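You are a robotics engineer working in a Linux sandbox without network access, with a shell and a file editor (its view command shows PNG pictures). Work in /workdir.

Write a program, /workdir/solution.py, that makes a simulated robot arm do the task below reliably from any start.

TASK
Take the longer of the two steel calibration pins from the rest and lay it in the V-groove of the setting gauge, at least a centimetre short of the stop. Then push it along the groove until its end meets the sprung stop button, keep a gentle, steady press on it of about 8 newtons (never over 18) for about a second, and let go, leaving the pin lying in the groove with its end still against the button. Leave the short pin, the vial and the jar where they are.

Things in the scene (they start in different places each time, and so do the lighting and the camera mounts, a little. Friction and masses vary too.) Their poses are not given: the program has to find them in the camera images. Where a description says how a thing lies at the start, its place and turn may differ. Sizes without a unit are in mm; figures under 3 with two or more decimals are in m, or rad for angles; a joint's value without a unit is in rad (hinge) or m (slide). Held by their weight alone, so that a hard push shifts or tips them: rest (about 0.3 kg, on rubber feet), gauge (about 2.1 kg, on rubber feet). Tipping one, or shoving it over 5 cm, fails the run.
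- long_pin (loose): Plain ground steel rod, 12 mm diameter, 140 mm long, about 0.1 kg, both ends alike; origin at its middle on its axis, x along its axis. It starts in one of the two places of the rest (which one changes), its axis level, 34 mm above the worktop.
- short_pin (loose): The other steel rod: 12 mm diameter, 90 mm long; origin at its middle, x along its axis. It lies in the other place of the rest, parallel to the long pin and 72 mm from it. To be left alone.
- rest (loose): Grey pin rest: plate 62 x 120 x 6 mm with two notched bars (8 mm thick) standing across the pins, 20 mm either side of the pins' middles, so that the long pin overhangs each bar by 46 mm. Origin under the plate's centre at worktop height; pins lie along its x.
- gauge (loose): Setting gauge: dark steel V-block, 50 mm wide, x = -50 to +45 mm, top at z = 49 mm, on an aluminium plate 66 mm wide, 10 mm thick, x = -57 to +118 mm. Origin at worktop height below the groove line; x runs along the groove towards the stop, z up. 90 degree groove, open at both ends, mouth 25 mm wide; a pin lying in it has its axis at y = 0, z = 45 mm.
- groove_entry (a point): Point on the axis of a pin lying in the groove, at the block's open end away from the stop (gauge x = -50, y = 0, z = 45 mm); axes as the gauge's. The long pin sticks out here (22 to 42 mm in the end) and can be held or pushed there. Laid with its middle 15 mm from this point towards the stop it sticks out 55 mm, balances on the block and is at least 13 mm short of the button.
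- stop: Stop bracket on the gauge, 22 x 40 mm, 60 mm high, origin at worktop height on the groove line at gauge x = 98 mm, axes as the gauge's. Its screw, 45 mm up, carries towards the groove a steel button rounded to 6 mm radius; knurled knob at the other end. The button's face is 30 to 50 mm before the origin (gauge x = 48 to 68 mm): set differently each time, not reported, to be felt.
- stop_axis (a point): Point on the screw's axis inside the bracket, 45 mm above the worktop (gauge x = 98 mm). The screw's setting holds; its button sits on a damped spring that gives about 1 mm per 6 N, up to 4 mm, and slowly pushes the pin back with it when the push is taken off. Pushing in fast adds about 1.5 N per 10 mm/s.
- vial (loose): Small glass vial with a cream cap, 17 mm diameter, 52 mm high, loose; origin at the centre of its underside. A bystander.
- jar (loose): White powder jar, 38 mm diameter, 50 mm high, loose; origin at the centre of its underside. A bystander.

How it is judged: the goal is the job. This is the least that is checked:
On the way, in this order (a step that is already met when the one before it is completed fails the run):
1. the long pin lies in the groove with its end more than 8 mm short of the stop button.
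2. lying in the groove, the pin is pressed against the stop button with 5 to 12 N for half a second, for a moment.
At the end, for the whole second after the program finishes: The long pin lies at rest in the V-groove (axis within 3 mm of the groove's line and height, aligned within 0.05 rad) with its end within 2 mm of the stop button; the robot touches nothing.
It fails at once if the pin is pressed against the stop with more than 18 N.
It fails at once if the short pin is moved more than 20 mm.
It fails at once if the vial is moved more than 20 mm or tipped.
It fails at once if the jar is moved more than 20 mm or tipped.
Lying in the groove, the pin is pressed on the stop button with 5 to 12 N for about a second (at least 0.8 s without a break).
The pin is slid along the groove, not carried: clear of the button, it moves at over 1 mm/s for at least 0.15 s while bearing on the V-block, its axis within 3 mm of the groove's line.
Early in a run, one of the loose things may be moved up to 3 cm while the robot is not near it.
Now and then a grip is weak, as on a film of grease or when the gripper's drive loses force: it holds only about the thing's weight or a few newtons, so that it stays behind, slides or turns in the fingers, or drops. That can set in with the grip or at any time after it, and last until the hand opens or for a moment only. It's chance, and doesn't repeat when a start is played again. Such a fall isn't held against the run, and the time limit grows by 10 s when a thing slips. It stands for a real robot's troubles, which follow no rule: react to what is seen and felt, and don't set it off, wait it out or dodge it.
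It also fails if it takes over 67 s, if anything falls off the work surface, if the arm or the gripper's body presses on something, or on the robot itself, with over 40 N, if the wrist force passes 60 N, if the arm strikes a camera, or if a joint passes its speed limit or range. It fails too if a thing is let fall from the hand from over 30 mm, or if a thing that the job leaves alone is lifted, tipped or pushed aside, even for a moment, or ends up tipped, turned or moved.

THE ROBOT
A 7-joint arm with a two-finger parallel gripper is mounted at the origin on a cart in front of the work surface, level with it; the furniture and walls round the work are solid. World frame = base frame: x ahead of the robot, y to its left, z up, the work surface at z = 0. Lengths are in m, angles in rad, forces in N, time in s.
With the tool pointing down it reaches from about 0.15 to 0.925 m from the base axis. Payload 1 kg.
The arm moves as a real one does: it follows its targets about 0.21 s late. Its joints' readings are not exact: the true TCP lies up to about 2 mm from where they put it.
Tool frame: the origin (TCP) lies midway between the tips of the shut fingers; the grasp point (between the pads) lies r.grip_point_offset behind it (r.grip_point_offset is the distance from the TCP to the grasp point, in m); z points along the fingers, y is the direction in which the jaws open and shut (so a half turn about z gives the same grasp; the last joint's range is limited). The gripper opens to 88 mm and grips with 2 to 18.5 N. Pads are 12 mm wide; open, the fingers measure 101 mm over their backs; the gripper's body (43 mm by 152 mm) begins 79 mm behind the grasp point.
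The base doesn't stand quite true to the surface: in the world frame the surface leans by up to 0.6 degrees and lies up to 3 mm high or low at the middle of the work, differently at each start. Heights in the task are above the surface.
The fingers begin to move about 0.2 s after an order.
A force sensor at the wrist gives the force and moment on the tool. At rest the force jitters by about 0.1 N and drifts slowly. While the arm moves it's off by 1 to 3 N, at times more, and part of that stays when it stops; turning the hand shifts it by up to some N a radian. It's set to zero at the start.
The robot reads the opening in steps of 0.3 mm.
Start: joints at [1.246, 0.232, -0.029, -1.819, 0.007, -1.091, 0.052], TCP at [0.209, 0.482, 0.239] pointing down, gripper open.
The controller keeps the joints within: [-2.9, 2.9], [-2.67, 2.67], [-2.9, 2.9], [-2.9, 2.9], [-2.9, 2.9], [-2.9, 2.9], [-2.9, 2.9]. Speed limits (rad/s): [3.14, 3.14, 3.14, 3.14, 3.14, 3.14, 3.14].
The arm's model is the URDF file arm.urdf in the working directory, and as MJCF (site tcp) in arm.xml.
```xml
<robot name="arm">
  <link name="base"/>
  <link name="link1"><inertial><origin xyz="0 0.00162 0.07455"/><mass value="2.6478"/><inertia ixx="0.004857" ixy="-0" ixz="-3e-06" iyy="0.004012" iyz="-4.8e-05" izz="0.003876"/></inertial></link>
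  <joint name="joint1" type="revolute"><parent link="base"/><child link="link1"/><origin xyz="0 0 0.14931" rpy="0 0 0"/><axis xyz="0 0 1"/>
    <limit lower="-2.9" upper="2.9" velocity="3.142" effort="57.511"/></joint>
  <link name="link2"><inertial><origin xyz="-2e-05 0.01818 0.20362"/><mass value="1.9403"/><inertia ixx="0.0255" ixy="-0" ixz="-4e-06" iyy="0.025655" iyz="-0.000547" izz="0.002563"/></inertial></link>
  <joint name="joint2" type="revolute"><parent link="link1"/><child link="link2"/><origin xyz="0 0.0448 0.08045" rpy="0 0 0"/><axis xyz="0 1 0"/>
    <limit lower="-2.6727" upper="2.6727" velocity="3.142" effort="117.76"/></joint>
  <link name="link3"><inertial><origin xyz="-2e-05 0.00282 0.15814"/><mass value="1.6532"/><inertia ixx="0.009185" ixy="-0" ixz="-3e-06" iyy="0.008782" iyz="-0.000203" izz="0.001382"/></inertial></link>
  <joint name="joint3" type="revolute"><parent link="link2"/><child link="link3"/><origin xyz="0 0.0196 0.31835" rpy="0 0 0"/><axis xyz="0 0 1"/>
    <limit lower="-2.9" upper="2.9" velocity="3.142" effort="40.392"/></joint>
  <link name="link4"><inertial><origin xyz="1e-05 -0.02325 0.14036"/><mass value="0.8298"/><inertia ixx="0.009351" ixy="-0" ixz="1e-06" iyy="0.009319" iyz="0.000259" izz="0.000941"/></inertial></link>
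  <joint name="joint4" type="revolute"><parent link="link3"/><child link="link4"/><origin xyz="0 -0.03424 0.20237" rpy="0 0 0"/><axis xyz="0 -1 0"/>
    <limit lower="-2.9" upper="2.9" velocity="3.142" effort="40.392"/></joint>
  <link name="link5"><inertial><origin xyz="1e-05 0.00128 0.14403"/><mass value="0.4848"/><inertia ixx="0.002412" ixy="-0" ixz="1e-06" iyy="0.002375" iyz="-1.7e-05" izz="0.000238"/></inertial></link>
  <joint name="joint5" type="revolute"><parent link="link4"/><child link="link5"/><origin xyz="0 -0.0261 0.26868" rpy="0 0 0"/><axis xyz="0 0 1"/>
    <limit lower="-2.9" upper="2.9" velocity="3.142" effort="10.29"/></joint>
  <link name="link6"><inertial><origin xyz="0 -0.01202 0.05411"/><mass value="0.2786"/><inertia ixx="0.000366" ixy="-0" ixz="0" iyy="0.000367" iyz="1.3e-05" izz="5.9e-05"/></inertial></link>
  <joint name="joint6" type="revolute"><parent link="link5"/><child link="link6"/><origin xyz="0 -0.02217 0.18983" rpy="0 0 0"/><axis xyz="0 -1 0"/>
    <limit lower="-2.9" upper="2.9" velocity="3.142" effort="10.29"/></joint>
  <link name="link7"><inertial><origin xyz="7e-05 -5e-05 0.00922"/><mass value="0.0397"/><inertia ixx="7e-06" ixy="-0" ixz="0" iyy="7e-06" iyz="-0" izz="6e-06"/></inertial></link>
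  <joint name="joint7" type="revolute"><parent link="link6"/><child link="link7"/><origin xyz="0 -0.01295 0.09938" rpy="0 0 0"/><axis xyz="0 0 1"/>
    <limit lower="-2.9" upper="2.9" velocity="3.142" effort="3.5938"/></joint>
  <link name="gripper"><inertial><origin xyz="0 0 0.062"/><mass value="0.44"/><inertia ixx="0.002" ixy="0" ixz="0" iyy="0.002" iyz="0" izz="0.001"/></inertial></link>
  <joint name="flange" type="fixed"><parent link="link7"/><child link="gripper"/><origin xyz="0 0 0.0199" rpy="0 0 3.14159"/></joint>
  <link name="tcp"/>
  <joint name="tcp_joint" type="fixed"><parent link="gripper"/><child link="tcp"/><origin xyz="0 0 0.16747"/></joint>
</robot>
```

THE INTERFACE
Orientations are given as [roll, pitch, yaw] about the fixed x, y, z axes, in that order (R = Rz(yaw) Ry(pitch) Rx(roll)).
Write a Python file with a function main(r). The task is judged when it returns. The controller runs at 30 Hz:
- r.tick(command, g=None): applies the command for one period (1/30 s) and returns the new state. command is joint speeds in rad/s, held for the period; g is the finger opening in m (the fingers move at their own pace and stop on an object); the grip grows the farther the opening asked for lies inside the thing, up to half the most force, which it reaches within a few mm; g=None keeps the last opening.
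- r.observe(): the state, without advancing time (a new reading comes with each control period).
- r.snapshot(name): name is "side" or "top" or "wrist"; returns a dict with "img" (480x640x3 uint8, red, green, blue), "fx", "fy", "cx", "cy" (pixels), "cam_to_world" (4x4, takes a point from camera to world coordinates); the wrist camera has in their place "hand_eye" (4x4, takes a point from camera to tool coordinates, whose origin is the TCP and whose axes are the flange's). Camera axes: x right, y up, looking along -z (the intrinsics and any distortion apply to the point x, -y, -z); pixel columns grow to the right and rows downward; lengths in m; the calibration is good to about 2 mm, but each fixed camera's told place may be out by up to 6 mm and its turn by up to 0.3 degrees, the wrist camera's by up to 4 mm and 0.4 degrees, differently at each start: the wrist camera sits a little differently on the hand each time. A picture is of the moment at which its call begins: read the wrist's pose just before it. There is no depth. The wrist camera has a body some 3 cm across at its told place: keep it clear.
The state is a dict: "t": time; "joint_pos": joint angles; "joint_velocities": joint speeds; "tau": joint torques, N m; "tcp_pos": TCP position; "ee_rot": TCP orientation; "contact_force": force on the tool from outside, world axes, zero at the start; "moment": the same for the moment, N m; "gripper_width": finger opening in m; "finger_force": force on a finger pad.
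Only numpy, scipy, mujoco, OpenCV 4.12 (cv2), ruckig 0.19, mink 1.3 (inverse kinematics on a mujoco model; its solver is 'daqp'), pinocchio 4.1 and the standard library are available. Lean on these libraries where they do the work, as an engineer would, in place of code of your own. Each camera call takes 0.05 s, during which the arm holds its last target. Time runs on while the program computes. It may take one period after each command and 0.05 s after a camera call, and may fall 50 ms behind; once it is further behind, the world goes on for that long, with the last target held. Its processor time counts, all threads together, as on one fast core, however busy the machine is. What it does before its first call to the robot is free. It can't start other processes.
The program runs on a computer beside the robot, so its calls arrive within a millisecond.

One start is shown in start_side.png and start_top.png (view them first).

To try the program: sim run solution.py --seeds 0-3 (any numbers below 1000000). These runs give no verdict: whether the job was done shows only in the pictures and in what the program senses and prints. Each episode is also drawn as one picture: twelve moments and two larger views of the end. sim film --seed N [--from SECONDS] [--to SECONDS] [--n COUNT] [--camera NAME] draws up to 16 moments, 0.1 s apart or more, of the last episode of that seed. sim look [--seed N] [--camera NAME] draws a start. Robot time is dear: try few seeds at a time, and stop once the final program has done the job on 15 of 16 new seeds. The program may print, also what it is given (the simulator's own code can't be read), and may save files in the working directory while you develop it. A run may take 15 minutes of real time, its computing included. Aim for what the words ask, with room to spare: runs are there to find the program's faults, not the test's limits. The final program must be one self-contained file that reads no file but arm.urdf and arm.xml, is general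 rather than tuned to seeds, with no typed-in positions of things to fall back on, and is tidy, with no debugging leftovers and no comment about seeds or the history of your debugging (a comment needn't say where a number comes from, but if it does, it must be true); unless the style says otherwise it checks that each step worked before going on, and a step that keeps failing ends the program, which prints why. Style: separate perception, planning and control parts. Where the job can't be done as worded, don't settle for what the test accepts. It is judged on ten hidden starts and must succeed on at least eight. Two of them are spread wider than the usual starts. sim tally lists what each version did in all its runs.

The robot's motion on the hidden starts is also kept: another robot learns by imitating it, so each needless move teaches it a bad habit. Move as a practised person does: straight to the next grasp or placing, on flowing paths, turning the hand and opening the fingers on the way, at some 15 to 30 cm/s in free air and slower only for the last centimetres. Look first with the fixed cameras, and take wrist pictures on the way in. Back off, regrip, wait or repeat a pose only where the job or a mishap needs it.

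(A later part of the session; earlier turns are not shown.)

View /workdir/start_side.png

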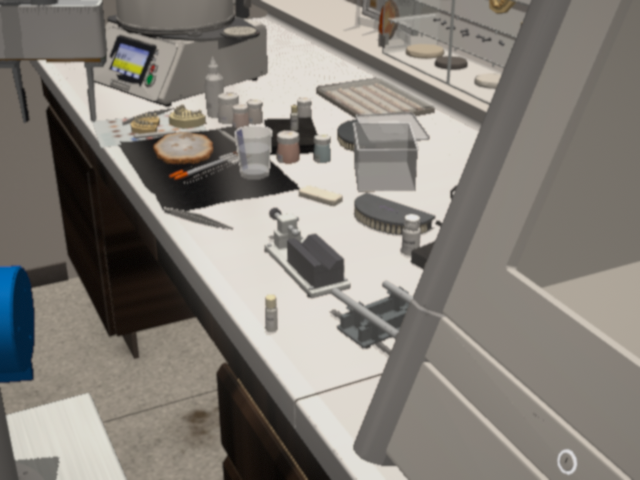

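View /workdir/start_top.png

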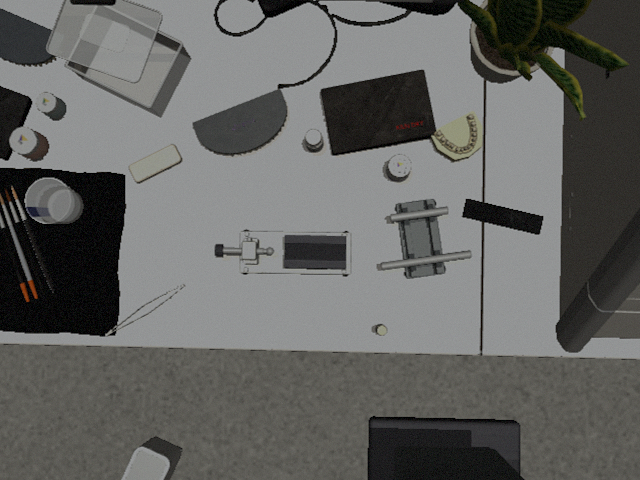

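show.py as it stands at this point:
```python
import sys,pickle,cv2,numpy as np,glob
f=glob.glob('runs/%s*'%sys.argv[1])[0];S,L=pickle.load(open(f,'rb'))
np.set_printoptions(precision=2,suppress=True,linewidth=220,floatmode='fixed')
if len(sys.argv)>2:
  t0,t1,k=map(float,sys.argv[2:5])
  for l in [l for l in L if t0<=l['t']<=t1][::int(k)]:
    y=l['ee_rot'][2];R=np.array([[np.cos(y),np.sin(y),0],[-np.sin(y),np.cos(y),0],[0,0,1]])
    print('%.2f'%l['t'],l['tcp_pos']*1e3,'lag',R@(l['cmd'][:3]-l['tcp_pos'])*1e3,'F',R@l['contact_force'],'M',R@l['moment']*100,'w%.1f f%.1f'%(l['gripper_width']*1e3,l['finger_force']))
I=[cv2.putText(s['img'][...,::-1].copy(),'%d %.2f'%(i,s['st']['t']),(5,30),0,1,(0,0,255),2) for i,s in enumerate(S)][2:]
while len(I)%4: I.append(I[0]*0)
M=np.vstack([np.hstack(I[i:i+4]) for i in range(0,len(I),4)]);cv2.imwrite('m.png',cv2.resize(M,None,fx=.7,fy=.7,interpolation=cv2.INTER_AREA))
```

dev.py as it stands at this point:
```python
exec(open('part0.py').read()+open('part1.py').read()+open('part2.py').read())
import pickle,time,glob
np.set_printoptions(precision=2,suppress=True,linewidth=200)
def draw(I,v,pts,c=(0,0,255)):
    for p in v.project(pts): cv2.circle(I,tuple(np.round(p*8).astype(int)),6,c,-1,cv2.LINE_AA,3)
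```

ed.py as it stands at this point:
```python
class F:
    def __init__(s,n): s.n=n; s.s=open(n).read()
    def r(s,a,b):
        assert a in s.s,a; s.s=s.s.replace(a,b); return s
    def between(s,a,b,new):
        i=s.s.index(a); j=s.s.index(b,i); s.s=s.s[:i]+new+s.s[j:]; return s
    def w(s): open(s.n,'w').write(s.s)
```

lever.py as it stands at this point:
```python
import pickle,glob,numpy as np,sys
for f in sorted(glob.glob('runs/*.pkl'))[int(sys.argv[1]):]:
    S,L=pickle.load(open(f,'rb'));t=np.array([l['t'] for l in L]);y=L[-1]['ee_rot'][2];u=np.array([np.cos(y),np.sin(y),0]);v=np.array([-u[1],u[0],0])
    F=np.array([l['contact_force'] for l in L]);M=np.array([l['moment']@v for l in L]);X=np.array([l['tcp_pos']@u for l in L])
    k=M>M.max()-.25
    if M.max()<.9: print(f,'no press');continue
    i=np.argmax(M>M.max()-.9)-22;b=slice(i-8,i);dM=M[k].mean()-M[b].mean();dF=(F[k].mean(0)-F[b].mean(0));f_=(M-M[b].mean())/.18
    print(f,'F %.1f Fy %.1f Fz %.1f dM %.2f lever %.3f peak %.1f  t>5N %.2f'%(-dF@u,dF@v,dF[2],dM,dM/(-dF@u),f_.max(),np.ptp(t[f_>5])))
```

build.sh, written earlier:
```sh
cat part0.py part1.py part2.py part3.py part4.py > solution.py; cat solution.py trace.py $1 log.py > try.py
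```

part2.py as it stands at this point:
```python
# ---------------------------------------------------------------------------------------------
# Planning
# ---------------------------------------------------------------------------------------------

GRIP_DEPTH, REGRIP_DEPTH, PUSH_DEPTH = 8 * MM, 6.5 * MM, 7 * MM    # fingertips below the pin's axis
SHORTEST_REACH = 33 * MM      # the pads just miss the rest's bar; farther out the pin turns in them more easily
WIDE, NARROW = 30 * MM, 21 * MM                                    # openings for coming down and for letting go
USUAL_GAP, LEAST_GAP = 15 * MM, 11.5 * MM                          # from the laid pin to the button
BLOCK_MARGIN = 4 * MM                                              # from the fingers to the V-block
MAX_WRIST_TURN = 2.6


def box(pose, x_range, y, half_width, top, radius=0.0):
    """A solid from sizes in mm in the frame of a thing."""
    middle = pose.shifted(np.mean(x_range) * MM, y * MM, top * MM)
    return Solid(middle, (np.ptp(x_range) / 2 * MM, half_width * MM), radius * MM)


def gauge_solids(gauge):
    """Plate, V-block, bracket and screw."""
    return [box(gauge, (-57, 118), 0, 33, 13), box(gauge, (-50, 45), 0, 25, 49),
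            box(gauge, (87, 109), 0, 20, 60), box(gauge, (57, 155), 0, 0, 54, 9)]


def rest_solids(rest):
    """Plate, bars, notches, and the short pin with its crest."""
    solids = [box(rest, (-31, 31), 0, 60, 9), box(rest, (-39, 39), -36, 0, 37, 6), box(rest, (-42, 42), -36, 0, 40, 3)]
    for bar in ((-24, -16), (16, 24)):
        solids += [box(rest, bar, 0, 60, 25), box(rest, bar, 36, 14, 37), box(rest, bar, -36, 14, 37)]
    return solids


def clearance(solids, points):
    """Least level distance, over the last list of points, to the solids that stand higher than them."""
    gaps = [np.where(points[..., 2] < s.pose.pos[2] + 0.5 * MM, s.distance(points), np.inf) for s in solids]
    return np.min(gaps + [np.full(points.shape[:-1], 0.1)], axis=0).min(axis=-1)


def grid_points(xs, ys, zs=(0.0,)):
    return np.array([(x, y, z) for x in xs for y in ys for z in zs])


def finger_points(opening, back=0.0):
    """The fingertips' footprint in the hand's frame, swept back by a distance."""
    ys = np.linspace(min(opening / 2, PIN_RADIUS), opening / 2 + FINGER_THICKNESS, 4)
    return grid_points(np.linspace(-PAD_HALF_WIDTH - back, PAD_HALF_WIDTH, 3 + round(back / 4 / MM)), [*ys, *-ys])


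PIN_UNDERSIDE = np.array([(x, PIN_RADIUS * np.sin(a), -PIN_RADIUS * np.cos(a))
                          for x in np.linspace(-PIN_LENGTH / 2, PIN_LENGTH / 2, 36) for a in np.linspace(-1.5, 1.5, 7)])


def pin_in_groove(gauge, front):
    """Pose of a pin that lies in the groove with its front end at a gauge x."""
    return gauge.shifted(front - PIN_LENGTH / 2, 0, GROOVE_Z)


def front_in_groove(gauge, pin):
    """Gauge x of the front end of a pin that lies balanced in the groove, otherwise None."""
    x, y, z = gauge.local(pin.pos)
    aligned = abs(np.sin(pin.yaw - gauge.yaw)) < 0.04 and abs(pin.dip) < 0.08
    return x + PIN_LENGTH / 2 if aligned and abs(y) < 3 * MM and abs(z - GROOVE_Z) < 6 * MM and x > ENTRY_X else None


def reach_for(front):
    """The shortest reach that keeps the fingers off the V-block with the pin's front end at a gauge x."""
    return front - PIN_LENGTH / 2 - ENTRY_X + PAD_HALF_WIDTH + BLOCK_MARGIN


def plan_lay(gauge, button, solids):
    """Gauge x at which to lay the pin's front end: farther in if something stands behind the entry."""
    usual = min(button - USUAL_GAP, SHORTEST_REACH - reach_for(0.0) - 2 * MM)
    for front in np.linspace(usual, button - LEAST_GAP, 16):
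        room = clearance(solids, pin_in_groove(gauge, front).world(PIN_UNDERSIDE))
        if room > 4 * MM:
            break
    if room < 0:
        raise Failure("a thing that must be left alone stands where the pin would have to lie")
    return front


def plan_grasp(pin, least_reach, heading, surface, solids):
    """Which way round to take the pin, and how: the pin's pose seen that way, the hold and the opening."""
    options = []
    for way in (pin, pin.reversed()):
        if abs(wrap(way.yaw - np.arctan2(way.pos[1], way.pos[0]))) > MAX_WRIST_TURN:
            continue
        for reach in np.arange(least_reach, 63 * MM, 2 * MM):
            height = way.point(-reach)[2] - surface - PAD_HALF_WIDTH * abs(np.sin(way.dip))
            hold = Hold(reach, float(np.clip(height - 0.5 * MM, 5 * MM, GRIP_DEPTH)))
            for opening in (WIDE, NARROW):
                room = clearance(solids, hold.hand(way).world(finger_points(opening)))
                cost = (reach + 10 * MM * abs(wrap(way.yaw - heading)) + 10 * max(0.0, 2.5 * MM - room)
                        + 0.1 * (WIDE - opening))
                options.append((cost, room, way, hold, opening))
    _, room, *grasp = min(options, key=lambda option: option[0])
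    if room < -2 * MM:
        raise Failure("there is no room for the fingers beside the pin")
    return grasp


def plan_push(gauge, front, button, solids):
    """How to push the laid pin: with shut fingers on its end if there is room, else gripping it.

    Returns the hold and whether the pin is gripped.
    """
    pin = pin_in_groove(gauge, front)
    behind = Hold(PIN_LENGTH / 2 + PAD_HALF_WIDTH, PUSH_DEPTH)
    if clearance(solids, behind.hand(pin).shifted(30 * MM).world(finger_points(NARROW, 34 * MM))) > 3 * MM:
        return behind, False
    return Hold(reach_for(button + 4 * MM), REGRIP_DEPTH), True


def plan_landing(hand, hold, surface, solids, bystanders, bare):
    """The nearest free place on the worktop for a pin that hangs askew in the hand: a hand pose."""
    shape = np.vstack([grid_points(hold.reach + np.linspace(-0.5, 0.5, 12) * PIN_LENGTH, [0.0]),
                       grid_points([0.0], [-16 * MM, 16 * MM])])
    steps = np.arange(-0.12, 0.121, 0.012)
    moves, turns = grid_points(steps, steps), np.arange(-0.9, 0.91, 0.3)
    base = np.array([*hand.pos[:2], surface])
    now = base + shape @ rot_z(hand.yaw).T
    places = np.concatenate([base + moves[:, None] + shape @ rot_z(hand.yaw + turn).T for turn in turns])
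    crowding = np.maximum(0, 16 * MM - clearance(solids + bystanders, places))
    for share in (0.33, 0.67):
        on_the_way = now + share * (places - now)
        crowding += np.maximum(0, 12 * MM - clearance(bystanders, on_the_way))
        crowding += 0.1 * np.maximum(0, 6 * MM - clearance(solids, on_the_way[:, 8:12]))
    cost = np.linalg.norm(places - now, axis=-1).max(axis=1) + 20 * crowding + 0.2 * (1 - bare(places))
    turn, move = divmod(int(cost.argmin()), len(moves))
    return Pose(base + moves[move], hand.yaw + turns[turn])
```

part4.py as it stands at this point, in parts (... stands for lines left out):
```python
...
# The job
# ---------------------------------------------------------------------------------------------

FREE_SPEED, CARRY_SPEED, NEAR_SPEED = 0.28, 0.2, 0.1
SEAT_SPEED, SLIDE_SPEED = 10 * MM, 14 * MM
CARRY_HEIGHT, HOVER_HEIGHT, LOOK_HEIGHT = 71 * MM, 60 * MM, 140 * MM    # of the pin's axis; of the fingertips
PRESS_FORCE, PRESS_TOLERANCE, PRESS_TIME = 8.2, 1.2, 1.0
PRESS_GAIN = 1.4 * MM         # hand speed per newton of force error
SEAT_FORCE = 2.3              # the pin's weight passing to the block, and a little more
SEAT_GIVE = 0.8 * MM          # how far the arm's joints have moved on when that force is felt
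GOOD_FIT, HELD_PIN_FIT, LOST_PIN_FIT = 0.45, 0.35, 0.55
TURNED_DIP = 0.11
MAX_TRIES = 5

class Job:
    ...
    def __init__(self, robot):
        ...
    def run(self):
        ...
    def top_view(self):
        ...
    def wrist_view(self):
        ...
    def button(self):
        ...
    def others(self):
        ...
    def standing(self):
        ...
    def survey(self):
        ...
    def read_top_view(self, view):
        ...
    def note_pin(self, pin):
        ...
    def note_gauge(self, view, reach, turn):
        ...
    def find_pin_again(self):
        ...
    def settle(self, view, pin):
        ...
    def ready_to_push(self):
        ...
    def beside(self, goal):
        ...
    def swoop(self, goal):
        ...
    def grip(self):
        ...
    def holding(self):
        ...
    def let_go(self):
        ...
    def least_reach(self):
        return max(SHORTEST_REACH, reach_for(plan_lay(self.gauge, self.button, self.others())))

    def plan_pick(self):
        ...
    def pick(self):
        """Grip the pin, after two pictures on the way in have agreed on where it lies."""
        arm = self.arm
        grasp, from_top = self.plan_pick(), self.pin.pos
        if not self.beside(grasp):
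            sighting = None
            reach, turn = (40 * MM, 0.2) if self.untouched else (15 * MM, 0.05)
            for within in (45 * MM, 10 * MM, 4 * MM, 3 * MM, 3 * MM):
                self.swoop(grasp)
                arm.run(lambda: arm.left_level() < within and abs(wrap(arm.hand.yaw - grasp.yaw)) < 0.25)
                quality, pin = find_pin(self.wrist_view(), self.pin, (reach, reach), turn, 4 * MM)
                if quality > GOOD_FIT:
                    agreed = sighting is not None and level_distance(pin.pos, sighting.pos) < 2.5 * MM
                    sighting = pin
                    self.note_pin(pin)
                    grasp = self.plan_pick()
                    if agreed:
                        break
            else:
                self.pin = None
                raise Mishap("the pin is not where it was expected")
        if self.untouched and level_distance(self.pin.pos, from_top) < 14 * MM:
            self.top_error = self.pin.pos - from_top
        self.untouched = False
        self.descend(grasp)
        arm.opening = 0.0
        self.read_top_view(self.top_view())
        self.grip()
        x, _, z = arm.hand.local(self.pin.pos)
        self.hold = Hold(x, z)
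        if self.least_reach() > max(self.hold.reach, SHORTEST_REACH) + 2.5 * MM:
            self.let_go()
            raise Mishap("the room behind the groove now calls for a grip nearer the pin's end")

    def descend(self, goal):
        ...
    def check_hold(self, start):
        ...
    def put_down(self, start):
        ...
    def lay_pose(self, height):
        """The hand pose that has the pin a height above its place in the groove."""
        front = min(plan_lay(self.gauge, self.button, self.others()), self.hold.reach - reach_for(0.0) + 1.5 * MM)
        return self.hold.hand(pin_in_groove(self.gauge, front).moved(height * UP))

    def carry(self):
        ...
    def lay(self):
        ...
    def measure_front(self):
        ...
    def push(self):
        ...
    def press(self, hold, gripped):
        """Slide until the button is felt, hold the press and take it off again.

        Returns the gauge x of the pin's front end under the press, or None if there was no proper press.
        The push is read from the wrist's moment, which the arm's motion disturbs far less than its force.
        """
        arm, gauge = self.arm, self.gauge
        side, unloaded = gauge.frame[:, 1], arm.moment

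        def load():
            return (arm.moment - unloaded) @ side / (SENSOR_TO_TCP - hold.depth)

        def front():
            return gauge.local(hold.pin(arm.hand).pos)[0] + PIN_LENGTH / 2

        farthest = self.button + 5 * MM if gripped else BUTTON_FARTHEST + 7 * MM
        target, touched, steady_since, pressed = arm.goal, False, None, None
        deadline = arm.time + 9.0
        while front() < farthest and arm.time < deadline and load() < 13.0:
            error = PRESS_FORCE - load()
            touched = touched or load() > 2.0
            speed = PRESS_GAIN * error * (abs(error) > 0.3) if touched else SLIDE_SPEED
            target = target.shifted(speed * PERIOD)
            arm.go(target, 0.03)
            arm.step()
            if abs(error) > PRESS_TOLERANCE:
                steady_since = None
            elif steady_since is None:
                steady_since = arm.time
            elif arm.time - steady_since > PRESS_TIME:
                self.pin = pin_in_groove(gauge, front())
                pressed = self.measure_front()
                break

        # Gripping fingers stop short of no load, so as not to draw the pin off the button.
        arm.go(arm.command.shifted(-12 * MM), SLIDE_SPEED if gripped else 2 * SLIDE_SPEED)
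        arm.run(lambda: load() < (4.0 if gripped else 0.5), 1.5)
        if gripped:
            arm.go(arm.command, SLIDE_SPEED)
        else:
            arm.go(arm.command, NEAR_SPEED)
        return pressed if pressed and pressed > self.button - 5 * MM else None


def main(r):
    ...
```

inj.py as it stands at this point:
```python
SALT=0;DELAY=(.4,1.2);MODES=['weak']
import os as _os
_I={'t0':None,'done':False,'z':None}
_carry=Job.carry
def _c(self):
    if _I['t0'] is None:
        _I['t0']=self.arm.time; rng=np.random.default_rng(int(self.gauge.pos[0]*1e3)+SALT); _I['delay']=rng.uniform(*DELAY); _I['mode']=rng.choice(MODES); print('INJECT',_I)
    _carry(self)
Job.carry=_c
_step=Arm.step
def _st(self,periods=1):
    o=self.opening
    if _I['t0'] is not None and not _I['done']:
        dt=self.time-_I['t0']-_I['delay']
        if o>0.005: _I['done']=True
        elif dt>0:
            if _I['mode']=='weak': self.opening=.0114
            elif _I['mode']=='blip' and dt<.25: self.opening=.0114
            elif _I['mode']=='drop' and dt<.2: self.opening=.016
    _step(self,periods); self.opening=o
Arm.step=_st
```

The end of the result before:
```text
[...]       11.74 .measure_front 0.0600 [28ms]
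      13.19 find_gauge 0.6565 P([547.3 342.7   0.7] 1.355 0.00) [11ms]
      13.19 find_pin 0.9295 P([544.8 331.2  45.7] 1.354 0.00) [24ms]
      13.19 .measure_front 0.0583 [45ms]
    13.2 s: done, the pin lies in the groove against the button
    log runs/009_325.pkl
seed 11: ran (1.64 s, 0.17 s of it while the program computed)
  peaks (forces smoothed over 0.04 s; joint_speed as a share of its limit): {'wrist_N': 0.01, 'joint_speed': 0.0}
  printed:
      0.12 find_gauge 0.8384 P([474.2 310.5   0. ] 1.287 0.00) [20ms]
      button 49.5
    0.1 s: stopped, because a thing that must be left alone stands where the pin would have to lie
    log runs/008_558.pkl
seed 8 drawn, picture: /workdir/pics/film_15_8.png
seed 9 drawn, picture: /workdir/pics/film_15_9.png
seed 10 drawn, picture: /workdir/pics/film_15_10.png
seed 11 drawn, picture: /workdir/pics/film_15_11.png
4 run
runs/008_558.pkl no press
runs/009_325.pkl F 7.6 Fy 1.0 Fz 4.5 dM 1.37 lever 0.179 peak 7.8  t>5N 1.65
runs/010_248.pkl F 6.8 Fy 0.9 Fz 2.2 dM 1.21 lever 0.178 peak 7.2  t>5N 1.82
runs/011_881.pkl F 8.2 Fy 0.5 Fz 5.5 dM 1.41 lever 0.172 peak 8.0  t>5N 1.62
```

```bash
cd /workdir; python3 show.py 011 10.6 13.6 2; python3 show.py 011 4.8 6 4;python3 show.py 010 9.8 12.8 3; python3 - <<'E'
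from dev import *
S,L=pickle.load(open('runs/011_881.pkl','rb'))
o=[cv2.convertScaleAbs(cv2.resize(s['img'][0:400,250:420,::-1],None,fx=3,fy=3,interpolation=cv2.INTER_CUBIC),alpha=1.8) for s in S[-3:]]
cv2.imwrite('m.png',np.hstack(o))
E
```

View /workdir/m.png

```text
10.62 [438.75 216.12  37.83] lag [ 2.74  0.17 -0.34] F [-0.18 -0.80  0.32] M [-1.73  4.30  0.40] w0.5 f0.1
10.68 [438.99 217.01  37.83] lag [ 2.75  0.16 -0.34] F [-0.09 -0.53  0.35] M [-2.05  4.70  0.47] w0.5 f0.1
10.75 [439.25 217.91  37.84] lag [ 2.74  0.17 -0.34] F [-0.16 -0.77  0.07] M [-1.96  4.21  1.05] w0.5 f0.1
10.82 [439.50 218.81  37.83] lag [ 2.74  0.15 -0.34] F [-0.27 -0.55  0.08] M [-1.43  4.19  1.20] w0.5 f0.1
10.88 [439.75 219.71  37.83] lag [ 2.73  0.15 -0.33] F [-0.28 -0.55 -0.11] M [-0.95  3.63  1.07] w0.5 f0.1
10.95 [440.00 220.61  37.83] lag [ 2.74  0.14 -0.33] F [-0.28 -0.49  0.19] M [-0.79  4.23  0.59] w0.5 f0.1
11.02 [440.25 221.51  37.82] lag [ 2.74  0.13 -0.33] F [ 0.09 -0.56  0.20] M [-1.09  4.59  0.75] w0.5 f0.1
11.08 [440.50 222.40  37.82] lag [ 2.74  0.14 -0.33] F [-0.52 -0.50  0.02] M [-0.99  4.52  0.78] w0.5 f0.1
11.15 [440.75 223.31  37.82] lag [ 2.74  0.12 -0.33] F [ 0.01 -0.39  0.03] M [-0.01  4.69  0.30] w0.5 f0.1
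11.22 [441.00 224.20  37.82] lag [ 2.74  0.12 -0.32] F [-0.05 -0.34 -0.05] M [0.66 4.07 0.57] w0.5 f0.1
11.28 [441.15 224.80  37.79] lag [ 3.06  0.10 -0.30] F [-1.12 -0.64  0.71] M [-1.52 23.28  0.07] w0.5 f0.7
11.35 [441.20 225.04  37.72] lag [ 3.75  0.08 -0.23] F [-2.55 -0.68  1.36] M [-2.66 43.67  0.05] w0.5 f1.2
11.42 [441.27 225.28  37.67] lag [ 4.41  0.08 -0.18] F [-3.69 -0.51  2.17] M [-0.95 65.75  0.61] w0.5 f1.9
11.48 [441.33 225.54  37.61] lag [ 4.76  0.05 -0.12] F [-5.19 -0.50  2.91] M [-0.11 89.39  0.88] w0.5 f2.6
11.55 [441.40 225.78  37.55] lag [ 4.89  0.03 -0.06] F [-6.43 -0.40  3.85] M [  1.24 110.63   0.30] w0.5 f3.2
11.62 [441.43 225.92  37.50] lag [ 5.00  0.01 -0.00] F [-7.12 -0.50  4.49] M [  3.28 123.99   0.80] w0.5 f3.5
11.68 [441.46 226.02  37.47] lag [5.02 0.01 0.02] F [-7.67 -0.35  4.94] M [  2.90 132.63   0.04] w0.5 f3.8
11.75 [441.48 226.08  37.44] lag [5.03 0.01 0.05] F [-8.02 -0.29  5.36] M [  4.61 139.96   0.31] w0.5 f4.0
11.82 [441.49 226.12  37.43] lag [5.02 0.01 0.07] F [-8.37 -0.18  5.54] M [  5.98 143.97  -0.00] w0.5 f4.1
11.88 [441.50 226.15  37.40] lag [4.98 0.01 0.09] F [-8.30 -0.24  5.54] M [  5.40 144.93   0.75] w0.5 f4.1
11.95 [441.50 226.15  37.40] lag [4.98 0.01 0.09] F [-8.55 -0.14  5.67] M [  6.79 147.41   0.36] w0.5 f4.2
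12.02 [441.50 226.16  37.39] lag [4.97 0.01 0.10] F [-8.61 -0.27  5.71] M [  7.00 148.29   0.31] w0.5 f4.2
12.08 [441.50 226.16  37.40] lag [4.94 0.01 0.10] F [-8.53 -0.14  5.71] M [  7.22 148.44   0.11] w0.5 f4.2
12.15 [441.50 226.15  37.39] lag [4.92 0.02 0.10] F [-8.69 -0.14  5.76] M [  7.20 148.81   0.63] w0.5 f4.2
12.22 [441.51 226.15  37.40] lag [4.88 0.02 0.09] F [-8.59  0.01  5.78] M [  7.86 148.09   0.61] w0.5 f4.2
12.28 [441.51 226.15  37.40] lag [4.85 0.02 0.10] F [-8.64  0.02  5.76] M [  7.58 147.93   0.97] w0.5 f4.2
12.35 [441.50 226.16  37.40] lag [4.81 0.01 0.10] F [-8.45 -0.02  5.74] M [  7.21 148.32   0.65] w0.5 f4.2
12.42 [441.50 226.15  37.39] lag [4.79 0.02 0.10] F [-8.66 -0.08  5.76] M [  6.89 148.50   0.59] w0.5 f4.2
12.48 [441.51 226.16  37.40] lag [4.75 0.02 0.09] F [-8.68 -0.17  5.74] M [  7.35 147.78   0.77] w0.5 f4.2
12.55 [441.51 226.15  37.40] lag [4.72 0.02 0.10] F [-8.58  0.01  5.76] M [  7.04 147.81   0.14] w0.5 f4.2
12.62 [441.50 226.15  37.40] lag [4.69 0.02 0.10] F [-8.53 -0.11  5.68] M [  7.16 147.99   0.15] w0.5 f4.2
12.68 [441.51 226.15  37.40] lag [4.66 0.02 0.10] F [-8.65  0.02  5.60] M [  7.31 147.97   0.19] w0.5 f4.2
12.75 [441.51 226.15  37.40] lag [4.64 0.02 0.10] F [-8.58 -0.02  5.73] M [  7.43 148.73   0.22] w0.5 f4.2
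12.87 [441.50 226.16  37.39] lag [4.19 0.15 0.10] F [-8.67 -0.19  5.70] M [  7.09 148.43   0.15] w0.5 f4.2
12.93 [441.51 226.16  37.40] lag [2.49 0.13 0.09] F [-8.53 -0.14  5.69] M [  6.82 148.03   0.11] w0.5 f4.2
13.00 [441.51 226.15  37.40] lag [0.65 0.07 0.10] F [-8.60 -0.20  5.64] M [  7.37 148.89   0.52] w0.5 f4.2
13.07 [441.51 226.13  37.36] lag [-1.18  0.01  0.13] F [-8.12 -0.27  6.12] M [  6.41 139.94   0.08] w0.5 f4.0
13.13 [441.55 226.08  37.26] lag [-2.99  0.01  0.23] F [-6.23  0.36  5.80] M [ 15.18 106.67  -0.05] w0.5 f3.1
13.20 [441.53 225.90  37.25] lag [-4.66 -0.02  0.24] F [-4.04  0.25  3.30] M [10.97 72.20  0.86] w0.5 f2.1
13.27 [441.45 225.47  37.23] lag [-6.01 -0.01  0.26] F [-2.38 -0.08  1.88] M [ 8.96 42.98  0.85] w0.5 f1.2
13.33 [441.34 224.87  37.32] lag [-6.07  0.20  0.18] F [-0.28 -0.39  0.19] M [3.17 9.17 1.28] w0.5 f0.3
13.40 [441.16 223.98  37.55] lag [-5.17  0.28 -0.05] F [-0.09 -0.43 -0.08] M [-0.37  0.06  0.72] w0.5 f0.0
13.47 [440.61 222.89  37.67] lag [-3.97  0.04  0.22] F [-0.01 -0.36  0.02] M [0.27 0.45 1.43] w0.5 f0.0
13.53 [440.09 221.99  37.75] lag [-2.97 -0.21  2.85] F [-0.23 -0.81 -0.02] M [0.24 0.99 0.72] w0.5 f0.0
13.60 [439.87 221.54  38.26] lag [-2.47 -0.30  8.56] F [ 0.04 -0.68 -0.12] M [-1.25  0.32  0.51] w0.5 f0.0
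4.80 [554.37 116.28  34.91] lag [-0.12 -1.92 22.21] F [-0.26 -1.66 -1.48] M [0.77 2.01 2.84] w11.6 f9.2
4.98 [556.67 115.96  54.02] lag [1.61 1.66 8.65] F [-0.64 -1.20 -0.65] M [-0.76  2.57  2.81] w11.6 f9.2
5.12 [555.62 117.38  60.36] lag [17.60 16.34  2.31] F [-0.64 -1.15 -1.13] M [2.28 5.48 3.04] w11.6 f9.2
5.30 [543.67 130.83  62.82] lag [23.61 21.92 -0.16] F [-0.71 -1.18 -0.98] M [-0.39  4.93  2.11] w11.6 f7.4
5.48 [524.04 154.30  63.25] lag [24.12 24.54 -0.58] F [-0.91 -0.87 -1.02] M [1.03 1.91 2.34] w11.6 f7.3
5.62 [508.93 172.59  63.37] lag [24.91 27.26 -0.70] F [-0.81 -1.24 -0.89] M [-0.63  3.11  1.89] w11.6 f7.3
5.80 [486.81 199.22  63.38] lag [22.00 27.20 -0.72] F [ 1.02 -0.95 -0.94] M [1.82 1.47 1.05] w11.6 f7.3
5.98 [466.01 223.63  63.41] lag [12.00 19.08 -1.14] F [-0.37 -1.16 -1.43] M [2.54 1.67 1.03] w11.6 f7.3
9.81 [584.54 283.99  36.90] lag [ 2.99  0.18 -0.06] F [ 0.22 -0.02  0.54] M [ 1.63 10.52 -1.16] w0.5 f0.3
9.91 [584.30 285.42  36.89] lag [ 2.95  0.17 -0.05] F [ 0.24 -0.19  0.50] M [ 1.60  9.83 -0.64] w0.5 f0.3
10.01 [584.04 286.85  36.86] lag [ 2.89  0.14 -0.01] F [0.68 0.01 0.07] M [ 0.48  9.35 -1.77] w0.5 f0.3
10.11 [583.80 288.25  36.85] lag [ 2.88  0.13 -0.00] F [0.37 0.06 0.36] M [ 0.64  9.20 -1.27] w0.5 f0.3
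10.21 [583.57 289.64  36.84] lag [ 2.87  0.12 -0.00] F [ 0.54 -0.02  0.47] M [ 0.07  9.05 -1.13] w0.5 f0.3
10.31 [583.41 290.52  36.84] lag [3.37 0.11 0.01] F [-1.03 -0.15  0.42] M [-0.82 34.31 -1.35] w0.5 f1.0
10.41 [583.35 290.88  36.81] lag [4.39 0.11 0.04] F [-2.65 -0.07  0.91] M [ 2.97 62.95 -1.24] w0.5 f1.8
10.51 [583.29 291.26  36.79] lag [4.84 0.15 0.06] F [-4.33  0.45  1.43] M [ 6.06 95.44 -0.73] w0.5 f2.7
10.61 [583.28 291.40  36.78] lag [5.16 0.17 0.07] F [-4.95  0.58  1.89] M [ 11.49 106.75  -0.73] w0.5 f3.0
10.71 [583.27 291.49  36.77] lag [5.39 0.18 0.08] F [-5.55  0.77  1.95] M [ 13.20 114.76  -0.44] w0.5 f3.2
10.81 [583.26 291.53  36.76] lag [5.58 0.19 0.08] F [-5.67  0.83  2.18] M [ 15.21 119.84   0.24] w0.5 f3.3
10.91 [583.25 291.58  36.76] lag [5.72 0.19 0.09] F [-6.07  0.83  2.33] M [ 16.92 122.77  -0.08] w0.5 f3.4
11.01 [583.24 291.61  36.75] lag [5.85 0.19 0.09] F [-6.03  1.07  2.28] M [ 17.58 125.91   0.24] w0.5 f3.5
11.11 [583.25 291.63  36.75] lag [5.96 0.20 0.09] F [-6.09  0.96  2.44] M [ 18.44 127.48   0.10] w0.5 f3.6
11.21 [583.24 291.66  36.75] lag [6.06 0.20 0.09] F [-6.31  1.01  2.32] M [ 19.02 129.47  -0.05] w0.5 f3.6
11.31 [583.24 291.66  36.75] lag [6.15 0.20 0.09] F [-6.45  1.16  2.52] M [ 19.29 131.06  -0.10] w0.5 f3.7
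11.41 [583.24 291.67  36.75] lag [6.25 0.21 0.10] F [-6.49  1.06  2.54] M [ 19.23 131.57   0.43] w0.5 f3.7
11.51 [583.24 291.67  36.75] lag [6.33 0.21 0.09] F [-6.58  1.03  2.66] M [ 20.19 133.82   0.01] w0.5 f3.7
11.61 [583.24 291.68  36.74] lag [6.41 0.21 0.10] F [-6.59  1.18  2.70] M [ 19.75 134.65   0.21] w0.5 f3.8
11.71 [583.23 291.70  36.74] lag [6.44 0.21 0.10] F [-6.70  1.22  2.61] M [ 21.64 135.48   0.06] w0.5 f3.8
11.81 [583.24 291.72  36.75] lag [6.48 0.22 0.10] F [-6.85  1.24  2.57] M [ 21.59 137.41   0.36] w0.5 f3.9
11.91 [583.23 291.72  36.75] lag [6.49 0.21 0.10] F [-6.83  1.18  2.66] M [ 20.96 138.20   0.28] w0.5 f3.9
12.01 [583.24 291.73  36.75] lag [6.49 0.21 0.09] F [-7.05  1.18  2.63] M [ 21.31 137.92   0.41] w0.5 f3.9
12.16 [583.23 291.72  36.74] lag [5.32 0.09 0.10] F [-6.95  1.27  2.63] M [ 21.03 138.62   0.13] w0.5 f3.9
12.26 [583.23 291.72  36.74] lag [2.53 0.14 0.10] F [-7.12  1.17  2.61] M [ 21.26 138.51   0.60] w0.5 f3.9
12.36 [583.28 291.69  36.74] lag [-0.22  0.23  0.11] F [-5.31  1.58  2.82] M [ 27.35 110.40   1.01] w0.5 f3.1
12.46 [583.39 291.60  36.60] lag [-2.91  0.38  0.24] F [-2.86  2.13  3.48] M [38.22 67.15  0.37] w0.5 f1.9
12.56 [583.64 291.26  36.29] lag [-4.85  0.58  0.55] F [-1.68  0.94  2.16] M [18.96 43.65 -0.18] w0.5 f1.2
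12.66 [583.68 290.78  36.37] lag [-4.51  0.47  0.47] F [-0.17 -0.06  0.72] M [ 0.64 18.71 -2.01] w0.5 f0.5
12.76 [583.43 290.27  36.39] lag [-4.04  0.15  0.45] F [ 0.72  0.02 -0.29] M [ 0.16  0.67 -1.45] w0.5 f0.0
```

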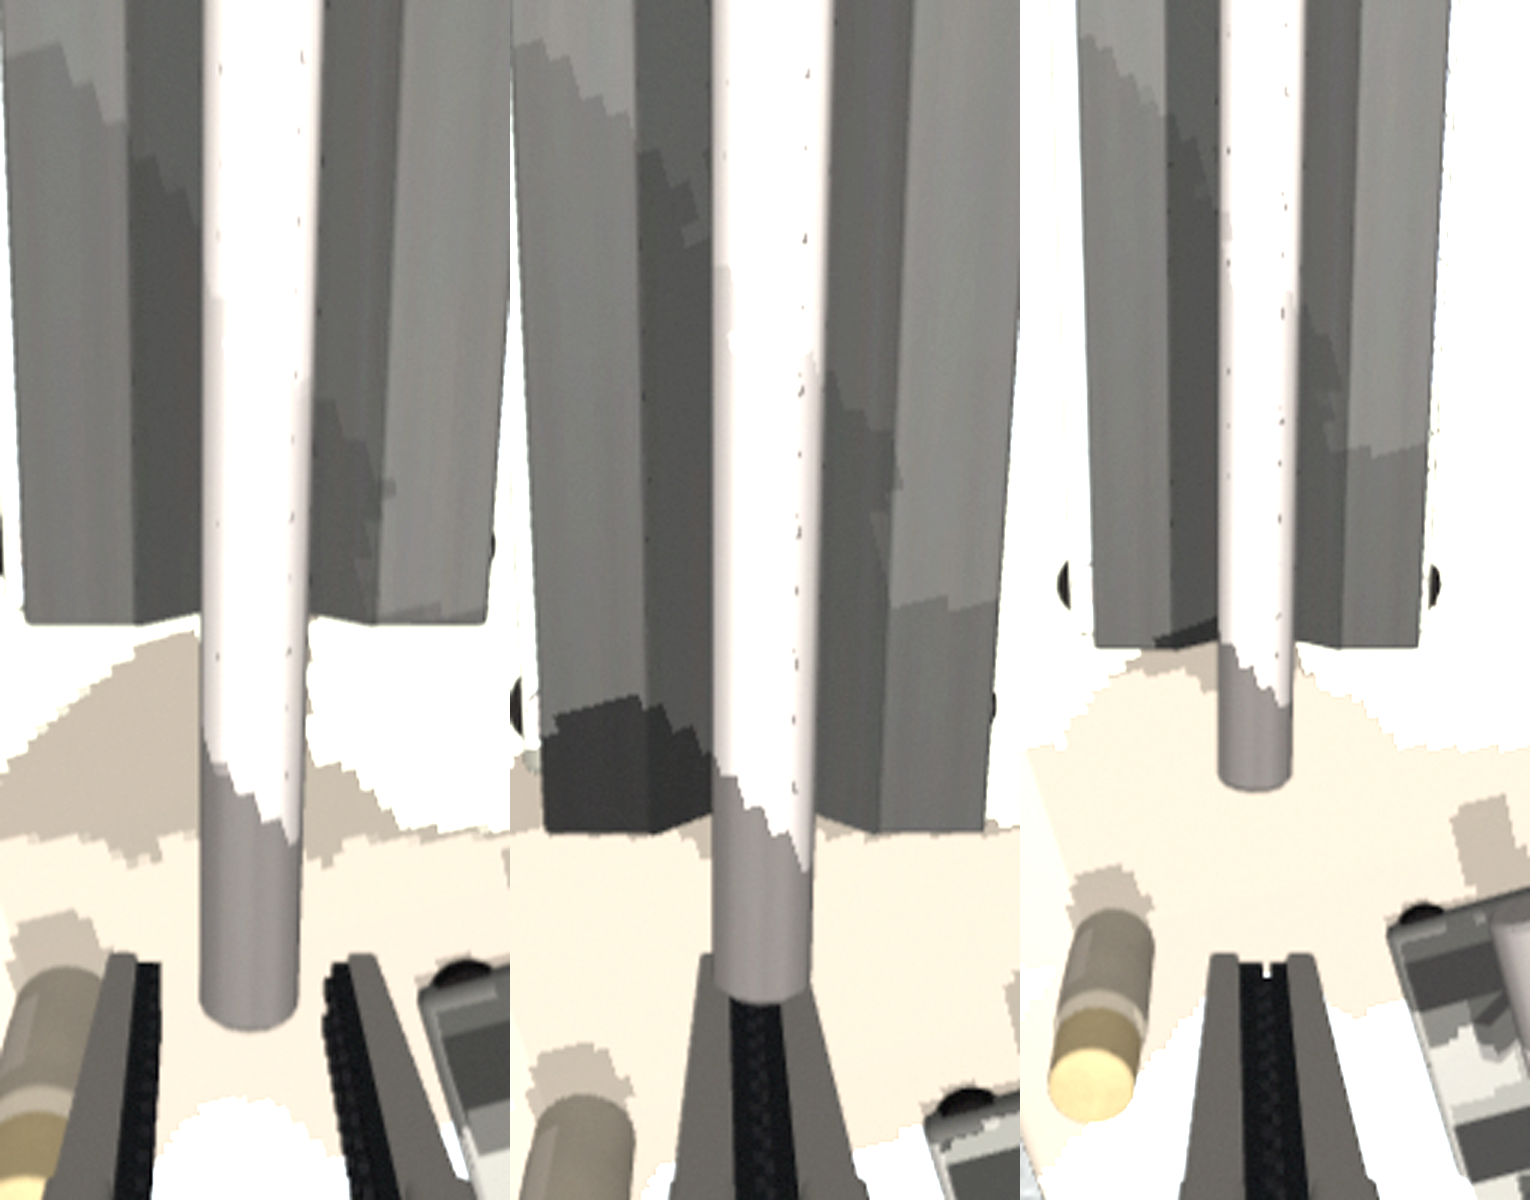

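```bash
cd /workdir; python3 - <<'E'
from ed import F
f=F('part2.py')
f.r("6.5 * MM, 7 * MM ","6.5 * MM, 5 * MM ")
f.r('''something stands behind the entry."""''','''something stands behind the entry.

    Also returns the pin's clearance there, negative if it does not fit.
    """''')
f.r('''    if room < 0:
        raise Failure("a thing that must be left alone stands where the pin would have to lie")
    return front
''','''    return front, room
''').w()
f=F('part4.py')
f.r("reach_for(plan_lay(self.gauge, self.button, self.others())))","reach_for(plan_lay(self.gauge, self.button, self.others())[0]))")
f.r("min(plan_lay(self.gauge, self.button, self.others()), self","min(plan_lay(self.gauge, self.button, self.others())[0], self")
f.r('''        if self.least_reach() > max''','''        if plan_lay(self.gauge, self.button, self.others())[1] < 0:
            self.let_go()
            raise Failure("a thing that must be left alone stands where the pin would have to lie")
        if self.least_reach() > max''')
f.r("side, unloaded = gauge.frame[:, 1], arm.moment","side, unloaded, level = gauge.frame[:, 1], arm.moment, arm.force[2]")
f.r('''            target = target.shifted(speed * PERIOD)
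''','''            # The loaded arm sags onto the pin, and the groove's friction would then take part of the press.
            rise = RELIEF_GAIN * max(0.0, arm.force[2] - level - 1.0) * (target.pos[2] < highest)
            target = target.shifted(speed * PERIOD, 0.0, rise * PERIOD)
''')
f.r("deadline = arm.time + 9.0","highest, deadline = target.pos[2] + 2.5 * MM, arm.time + 9.0")
f.r("PRESS_GAIN = 1.4 * MM         # hand speed per newton of force error","PRESS_GAIN, RELIEF_GAIN = 1.4 * MM, 0.9 * MM     # hand speed per newton of force error")
f.w()
E
sed -i 's/\.0114/.01195/g' inject.py; (echo "SALT=0;DELAY=(.4,1.2);MODES=['weak']"; cat inject.py) > inj.py
sh build.sh inj.py; sim run try.py --seeds 9-12 | grep -v "calibrate\|survey_\|bystanders"; python3 lever.py 12
```

```text
seed 9: ran (15.68 s, 0.73 s of it while the program computed)
  peaks (forces smoothed over 0.04 s; joint_speed as a share of its limit): {'wrist_N': 14.56, 'joint_speed': 0.16}
  printed:
      0.12 find_gauge 0.7983 P([559.9 365.7   0. ] 1.738 0.00) [12ms]
      button 61.5
      2.66 find_pin 0.5633 P([483.7 217.5  33.5] 1.221 0.00) [52ms]
      2.88 find_pin 0.7789 P([483.5 217.9  33.3] 1.219 0.00) [52ms]
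      3.62 find_gauge 0.8137 P([578.4 373.3   0. ] 1.735 0.00) [11ms]
    INJECT {'t0': 4.0417, 'done': False, 'z': None, 'delay': 0.9222785631789087, 'mode': np.str_('weak')}
      4.47 find_held_pin 0.6351 0.0454 [23ms]
      4.76 find_held_pin 0.6943 0.0470 [15ms]
      5.04 find_held_pin 0.7203 0.0464 [24ms]
      5.33 find_held_pin 0.6176 0.2306 [15ms]
      5.33 plan_landing P([528.  288.6  -0.7] 1.791 0.00) [115ms]
      7.97 find_pin 0.5559 P([534.9 323.9  10.9] 1.698 -0.00) [35ms]
    8.0 s: the pin slipped in the fingers
      8.62 find_pin 0.7875 P([534.2 319.3   5.2] 1.687 -0.00) [27ms]
      8.81 find_pin 0.7795 P([534.2 319.3   4.7] 1.687 -0.00) [22ms]
      10.29 find_gauge 0.7248 P([579.  373.6   0. ] 1.735 0.00) [16ms]
    10.8 s: the fingers did not close on the pin
      12.61 find_gauge 0.7459 P([570.8 372.7  -1.9] 1.735 0.00) [8ms]
      12.61 find_lost_pin 0.9139 P([591.3 393.5  30.6] 1.737 -0.00) [583ms]
      14.22 .settle P([589.7 394.4  35.2] 1.730 0.02) [208ms]
    14.2 s: stopped, because there is no room for the fingers beside the pin
    log runs/014_248.pkl
seed 10: ran (17.12 s, 0.13 s of it while the program computed)
  peaks (forces smoothed over 0.04 s; joint_speed as a share of its limit): {'wrist_N': 8.45, 'joint_speed': 0.27}
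  printed:
      0.12 find_gauge 0.7496 P([541.9 363.8   0. ] 1.357 0.00) [10ms]
      button 59.0
      2.80 find_pin 0.8043 P([467.7 162.7  34.7] 1.892 0.00) [31ms]
      3.02 find_pin 0.8265 P([467.9 162.9  34.9] 1.891 0.00) [27ms]
      3.77 find_gauge 0.7363 P([548.5 344.3   0. ] 1.358 0.00) [20ms]
    INJECT {'t0': 4.15, 'done': False, 'z': None, 'delay': 0.6627235977363103, 'mode': np.str_('weak')}
      4.58 find_held_pin 0.6962 0.1257 [27ms]
      6.30 find_pin 0.7497 P([468.2 162.7  35. ] 1.891 0.00) [24ms]
    6.3 s: the pin slipped in the fingers
      6.38 find_gauge 0.7259 P([548.5 344.3   0. ] 1.357 0.00) [18ms]
      7.20 find_held_pin 0.7117 0.0338 [31ms]
      7.48 find_held_pin 0.7041 0.0313 [15ms]
      7.77 find_held_pin 0.7427 0.0331 [27ms]
      8.05 find_held_pin 0.8252 0.0330 [24ms]
      8.23 find_held_pin 0.8017 0.0330 [19ms]
      8.23 find_gauge 0.6465 P([547.2 342.8   2.2] 1.353 0.00) [8ms]
      8.48 find_held_pin 0.8164 0.0320 [19ms]
      8.48 find_gauge 0.6932 P([547.3 342.7   0.9] 1.354 0.00) [12ms]
      10.00 plan_push H(76.0 5.0 0.000) False [0ms]
      10.63 find_gauge 0.5473 P([547.5 342.4   0.9] 1.353 0.00) [7ms]
      10.63 find_pin 0.9126 P([541.3 314.3  45.9] 1.354 0.00) [11ms]
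      10.63 .measure_front 0.0412 [26ms]
      14.28 find_gauge 0.5357 P([547.4 342.5   0.9] 1.353 0.00) [7ms]
      14.28 find_pin 0.7912 P([545.3 332.7  45.9] 1.354 0.00) [23ms]
      14.28 .measure_front 0.0600 [42ms]
      15.77 find_gauge 0.6497 P([547.2 342.7   0.7] 1.354 0.00) [3ms]
      15.77 find_pin 0.9499 P([544.8 331.3  45.7] 1.354 0.00) [16ms]
      15.77 .measure_front 0.0584 [27ms]
    15.8 s: done, the pin lies in the groove against the button
    log runs/013_325.pkl
seed 11: ran (14.74 s, 0.94 s of it while the program computed)
  peaks (forces smoothed over 0.04 s; joint_speed as a share of its limit): {'wrist_N': 1.84, 'joint_speed': 0.2}
  printed:
      0.12 find_gauge 0.8384 P([474.2 310.5   0. ] 1.287 0.00) [16ms]
      button 49.5
      3.04 find_pin 0.4187 P([544.9 138.6  30.8] 1.587 0.00) [27ms]
      3.26 find_pin 0.7922 P([543.5 140.4  32.9] 1.586 0.00) [39ms]
      3.67 find_pin 0.7952 P([543.4 141.   33.2] 1.585 0.00) [31ms]
      4.42 find_gauge 0.8378 P([465.8 335.6   0. ] 1.287 0.00) [11ms]
    INJECT {'t0': 4.8417, 'done': False, 'z': None, 'delay': 1.0166376622999085, 'mode': np.str_('weak')}
      5.28 find_held_pin 0.7005 0.0299 [23ms]
      5.56 find_held_pin 0.7281 0.0299 [19ms]
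      5.84 find_held_pin 0.6690 0.0387 [23ms]
      6.12 find_held_pin 0.7513 0.0333 [19ms]
      6.41 find_held_pin 0.2701 0.3320 [23ms]
      6.41 plan_landing P([518.2 228.1  -0.8] 1.379 0.00) [143ms]
      9.68 find_pin 0.3235 P([509.9 237.9   5.4] 1.398 -0.00) [35ms]
    9.7 s: the pin slipped in the fingers
      11.47 find_gauge 0.7554 P([472.4 337.5  -2.8] 1.283 0.00) [7ms]
      11.47 find_lost_pin 0.9432 P([495.2 351.2  40.5] 1.309 0.16) [823ms]
      13.32 .settle P([496.2 351.6  46. ] 1.283 -0.01) [190ms]
    13.3 s: stopped, because there is no room for the fingers beside the pin
    log runs/012_558.pkl
seed 12: ran (25.49 s, 0.66 s of it while the program computed)
  peaks (forces smoothed over 0.04 s; joint_speed as a share of its limit): {'wrist_N': 8.7, 'joint_speed': 0.4}
  printed:
      0.12 find_gauge 0.8966 P([428.8 313.6   0. ] 1.374 0.00) [8ms]
      button 53.5
      3.05 find_pin 0.7836 P([506.2 113.4  37.6] 1.990 0.00) [31ms]
      3.27 find_pin 0.7440 P([506.5 113.6  37.7] 1.991 0.00) [31ms]
      3.98 find_gauge 0.8843 P([415.9 322.9   0. ] 1.374 0.00) [16ms]
    INJECT {'t0': 4.3667, 'done': False, 'z': None, 'delay': 0.4017907520073258, 'mode': np.str_('weak')}
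      4.80 find_held_pin 0.6656 0.0411 [28ms]
      5.08 find_held_pin 0.6618 0.0366 [24ms]
      5.37 find_held_pin 0.2501 0.0792 [23ms]
      5.37 plan_landing P([466.   62.5   3.7] 1.883 0.00) [131ms]
      9.12 find_pin 0.1600 P([455.3 102.6  11.1] 1.976 0.00) [35ms]
    9.1 s: the pin slipped in the fingers
      10.93 find_gauge 0.0000 P([407.1 307.6   3.7] 1.434 0.00) [11ms]
      10.93 find_lost_pin 0.8169 P([490.8 147.5  29.8] 2.103 0.19) [656ms]
      12.42 .settle P([489.4 148.5  33. ] 2.067 0.34) [189ms]
      12.97 find_pin 0.8144 P([489.3 148.4  32.3] 2.065 0.34) [19ms]
      13.56 find_pin 0.7777 P([490.1 147.4  31.3] 2.067 0.34) [36ms]
      14.28 find_gauge 0.8681 P([415.8 322.8   0. ] 1.373 0.00) [15ms]
      15.22 find_held_pin 0.7316 0.0460 [23ms]
      15.51 find_held_pin 0.6962 0.0444 [23ms]
      15.79 find_held_pin 0.7057 0.0478 [15ms]
      16.07 find_held_pin 0.7294 0.0489 [19ms]
      16.32 find_held_pin 0.6819 0.0492 [16ms]
      16.32 find_gauge 0.6370 P([415.  319.7   8.3] 1.369 0.00) [11ms]
      16.54 find_held_pin 0.6412 0.0499 [15ms]
      16.54 find_gauge 0.6270 P([413.  317.4   6.1] 1.370 0.00) [12ms]
      16.79 find_held_pin 0.7223 0.0510 [28ms]
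      16.79 find_gauge 0.6730 P([414.  317.9   1.5] 1.370 0.00) [11ms]
      18.57 plan_push H(76.0 5.0 0.000) False [0ms]
      19.21 find_gauge 0.5280 P([414.4 317.7   1.1] 1.369 0.00) [7ms]
      19.21 find_pin 0.8512 P([408.3 288.1  46.1] 1.371 0.00) [19ms]
      19.21 .measure_front 0.0398 [39ms]
      22.69 find_gauge 0.5309 P([414.2 317.7   1.1] 1.369 0.00) [8ms]
      22.69 find_pin 0.8275 P([411.5 304.7  46.1] 1.367 0.00) [23ms]
      22.69 .measure_front 0.0567 [46ms]
      24.14 find_gauge 0.6641 P([414.  317.9   1.1] 1.369 0.00) [12ms]
      24.14 find_pin 0.8179 P([411.3 303.2  46.1] 1.368 0.00) [20ms]
      24.14 .measure_front 0.0551 [42ms]
    24.1 s: done, the pin lies in the groove against the button
    log runs/015_64.pkl
seed 9 drawn, picture: /workdir/pics/film_19_9.png
seed 10 drawn, picture: /workdir/pics/film_19_10.png
seed 11 drawn, picture: /workdir/pics/film_19_11.png
seed 12 drawn, picture: /workdir/pics/film_19_12.png
4 run
runs/012_558.pkl no press
runs/013_325.pkl F 7.2 Fy 0.2 Fz 1.6 dM 1.29 lever 0.178 peak 7.5  t>5N 1.68
runs/014_248.pkl no press
runs/015_64.pkl F 7.6 Fy -1.4 Fz 1.4 dM 1.35 lever 0.178 peak 7.9  t>5N 1.62
```

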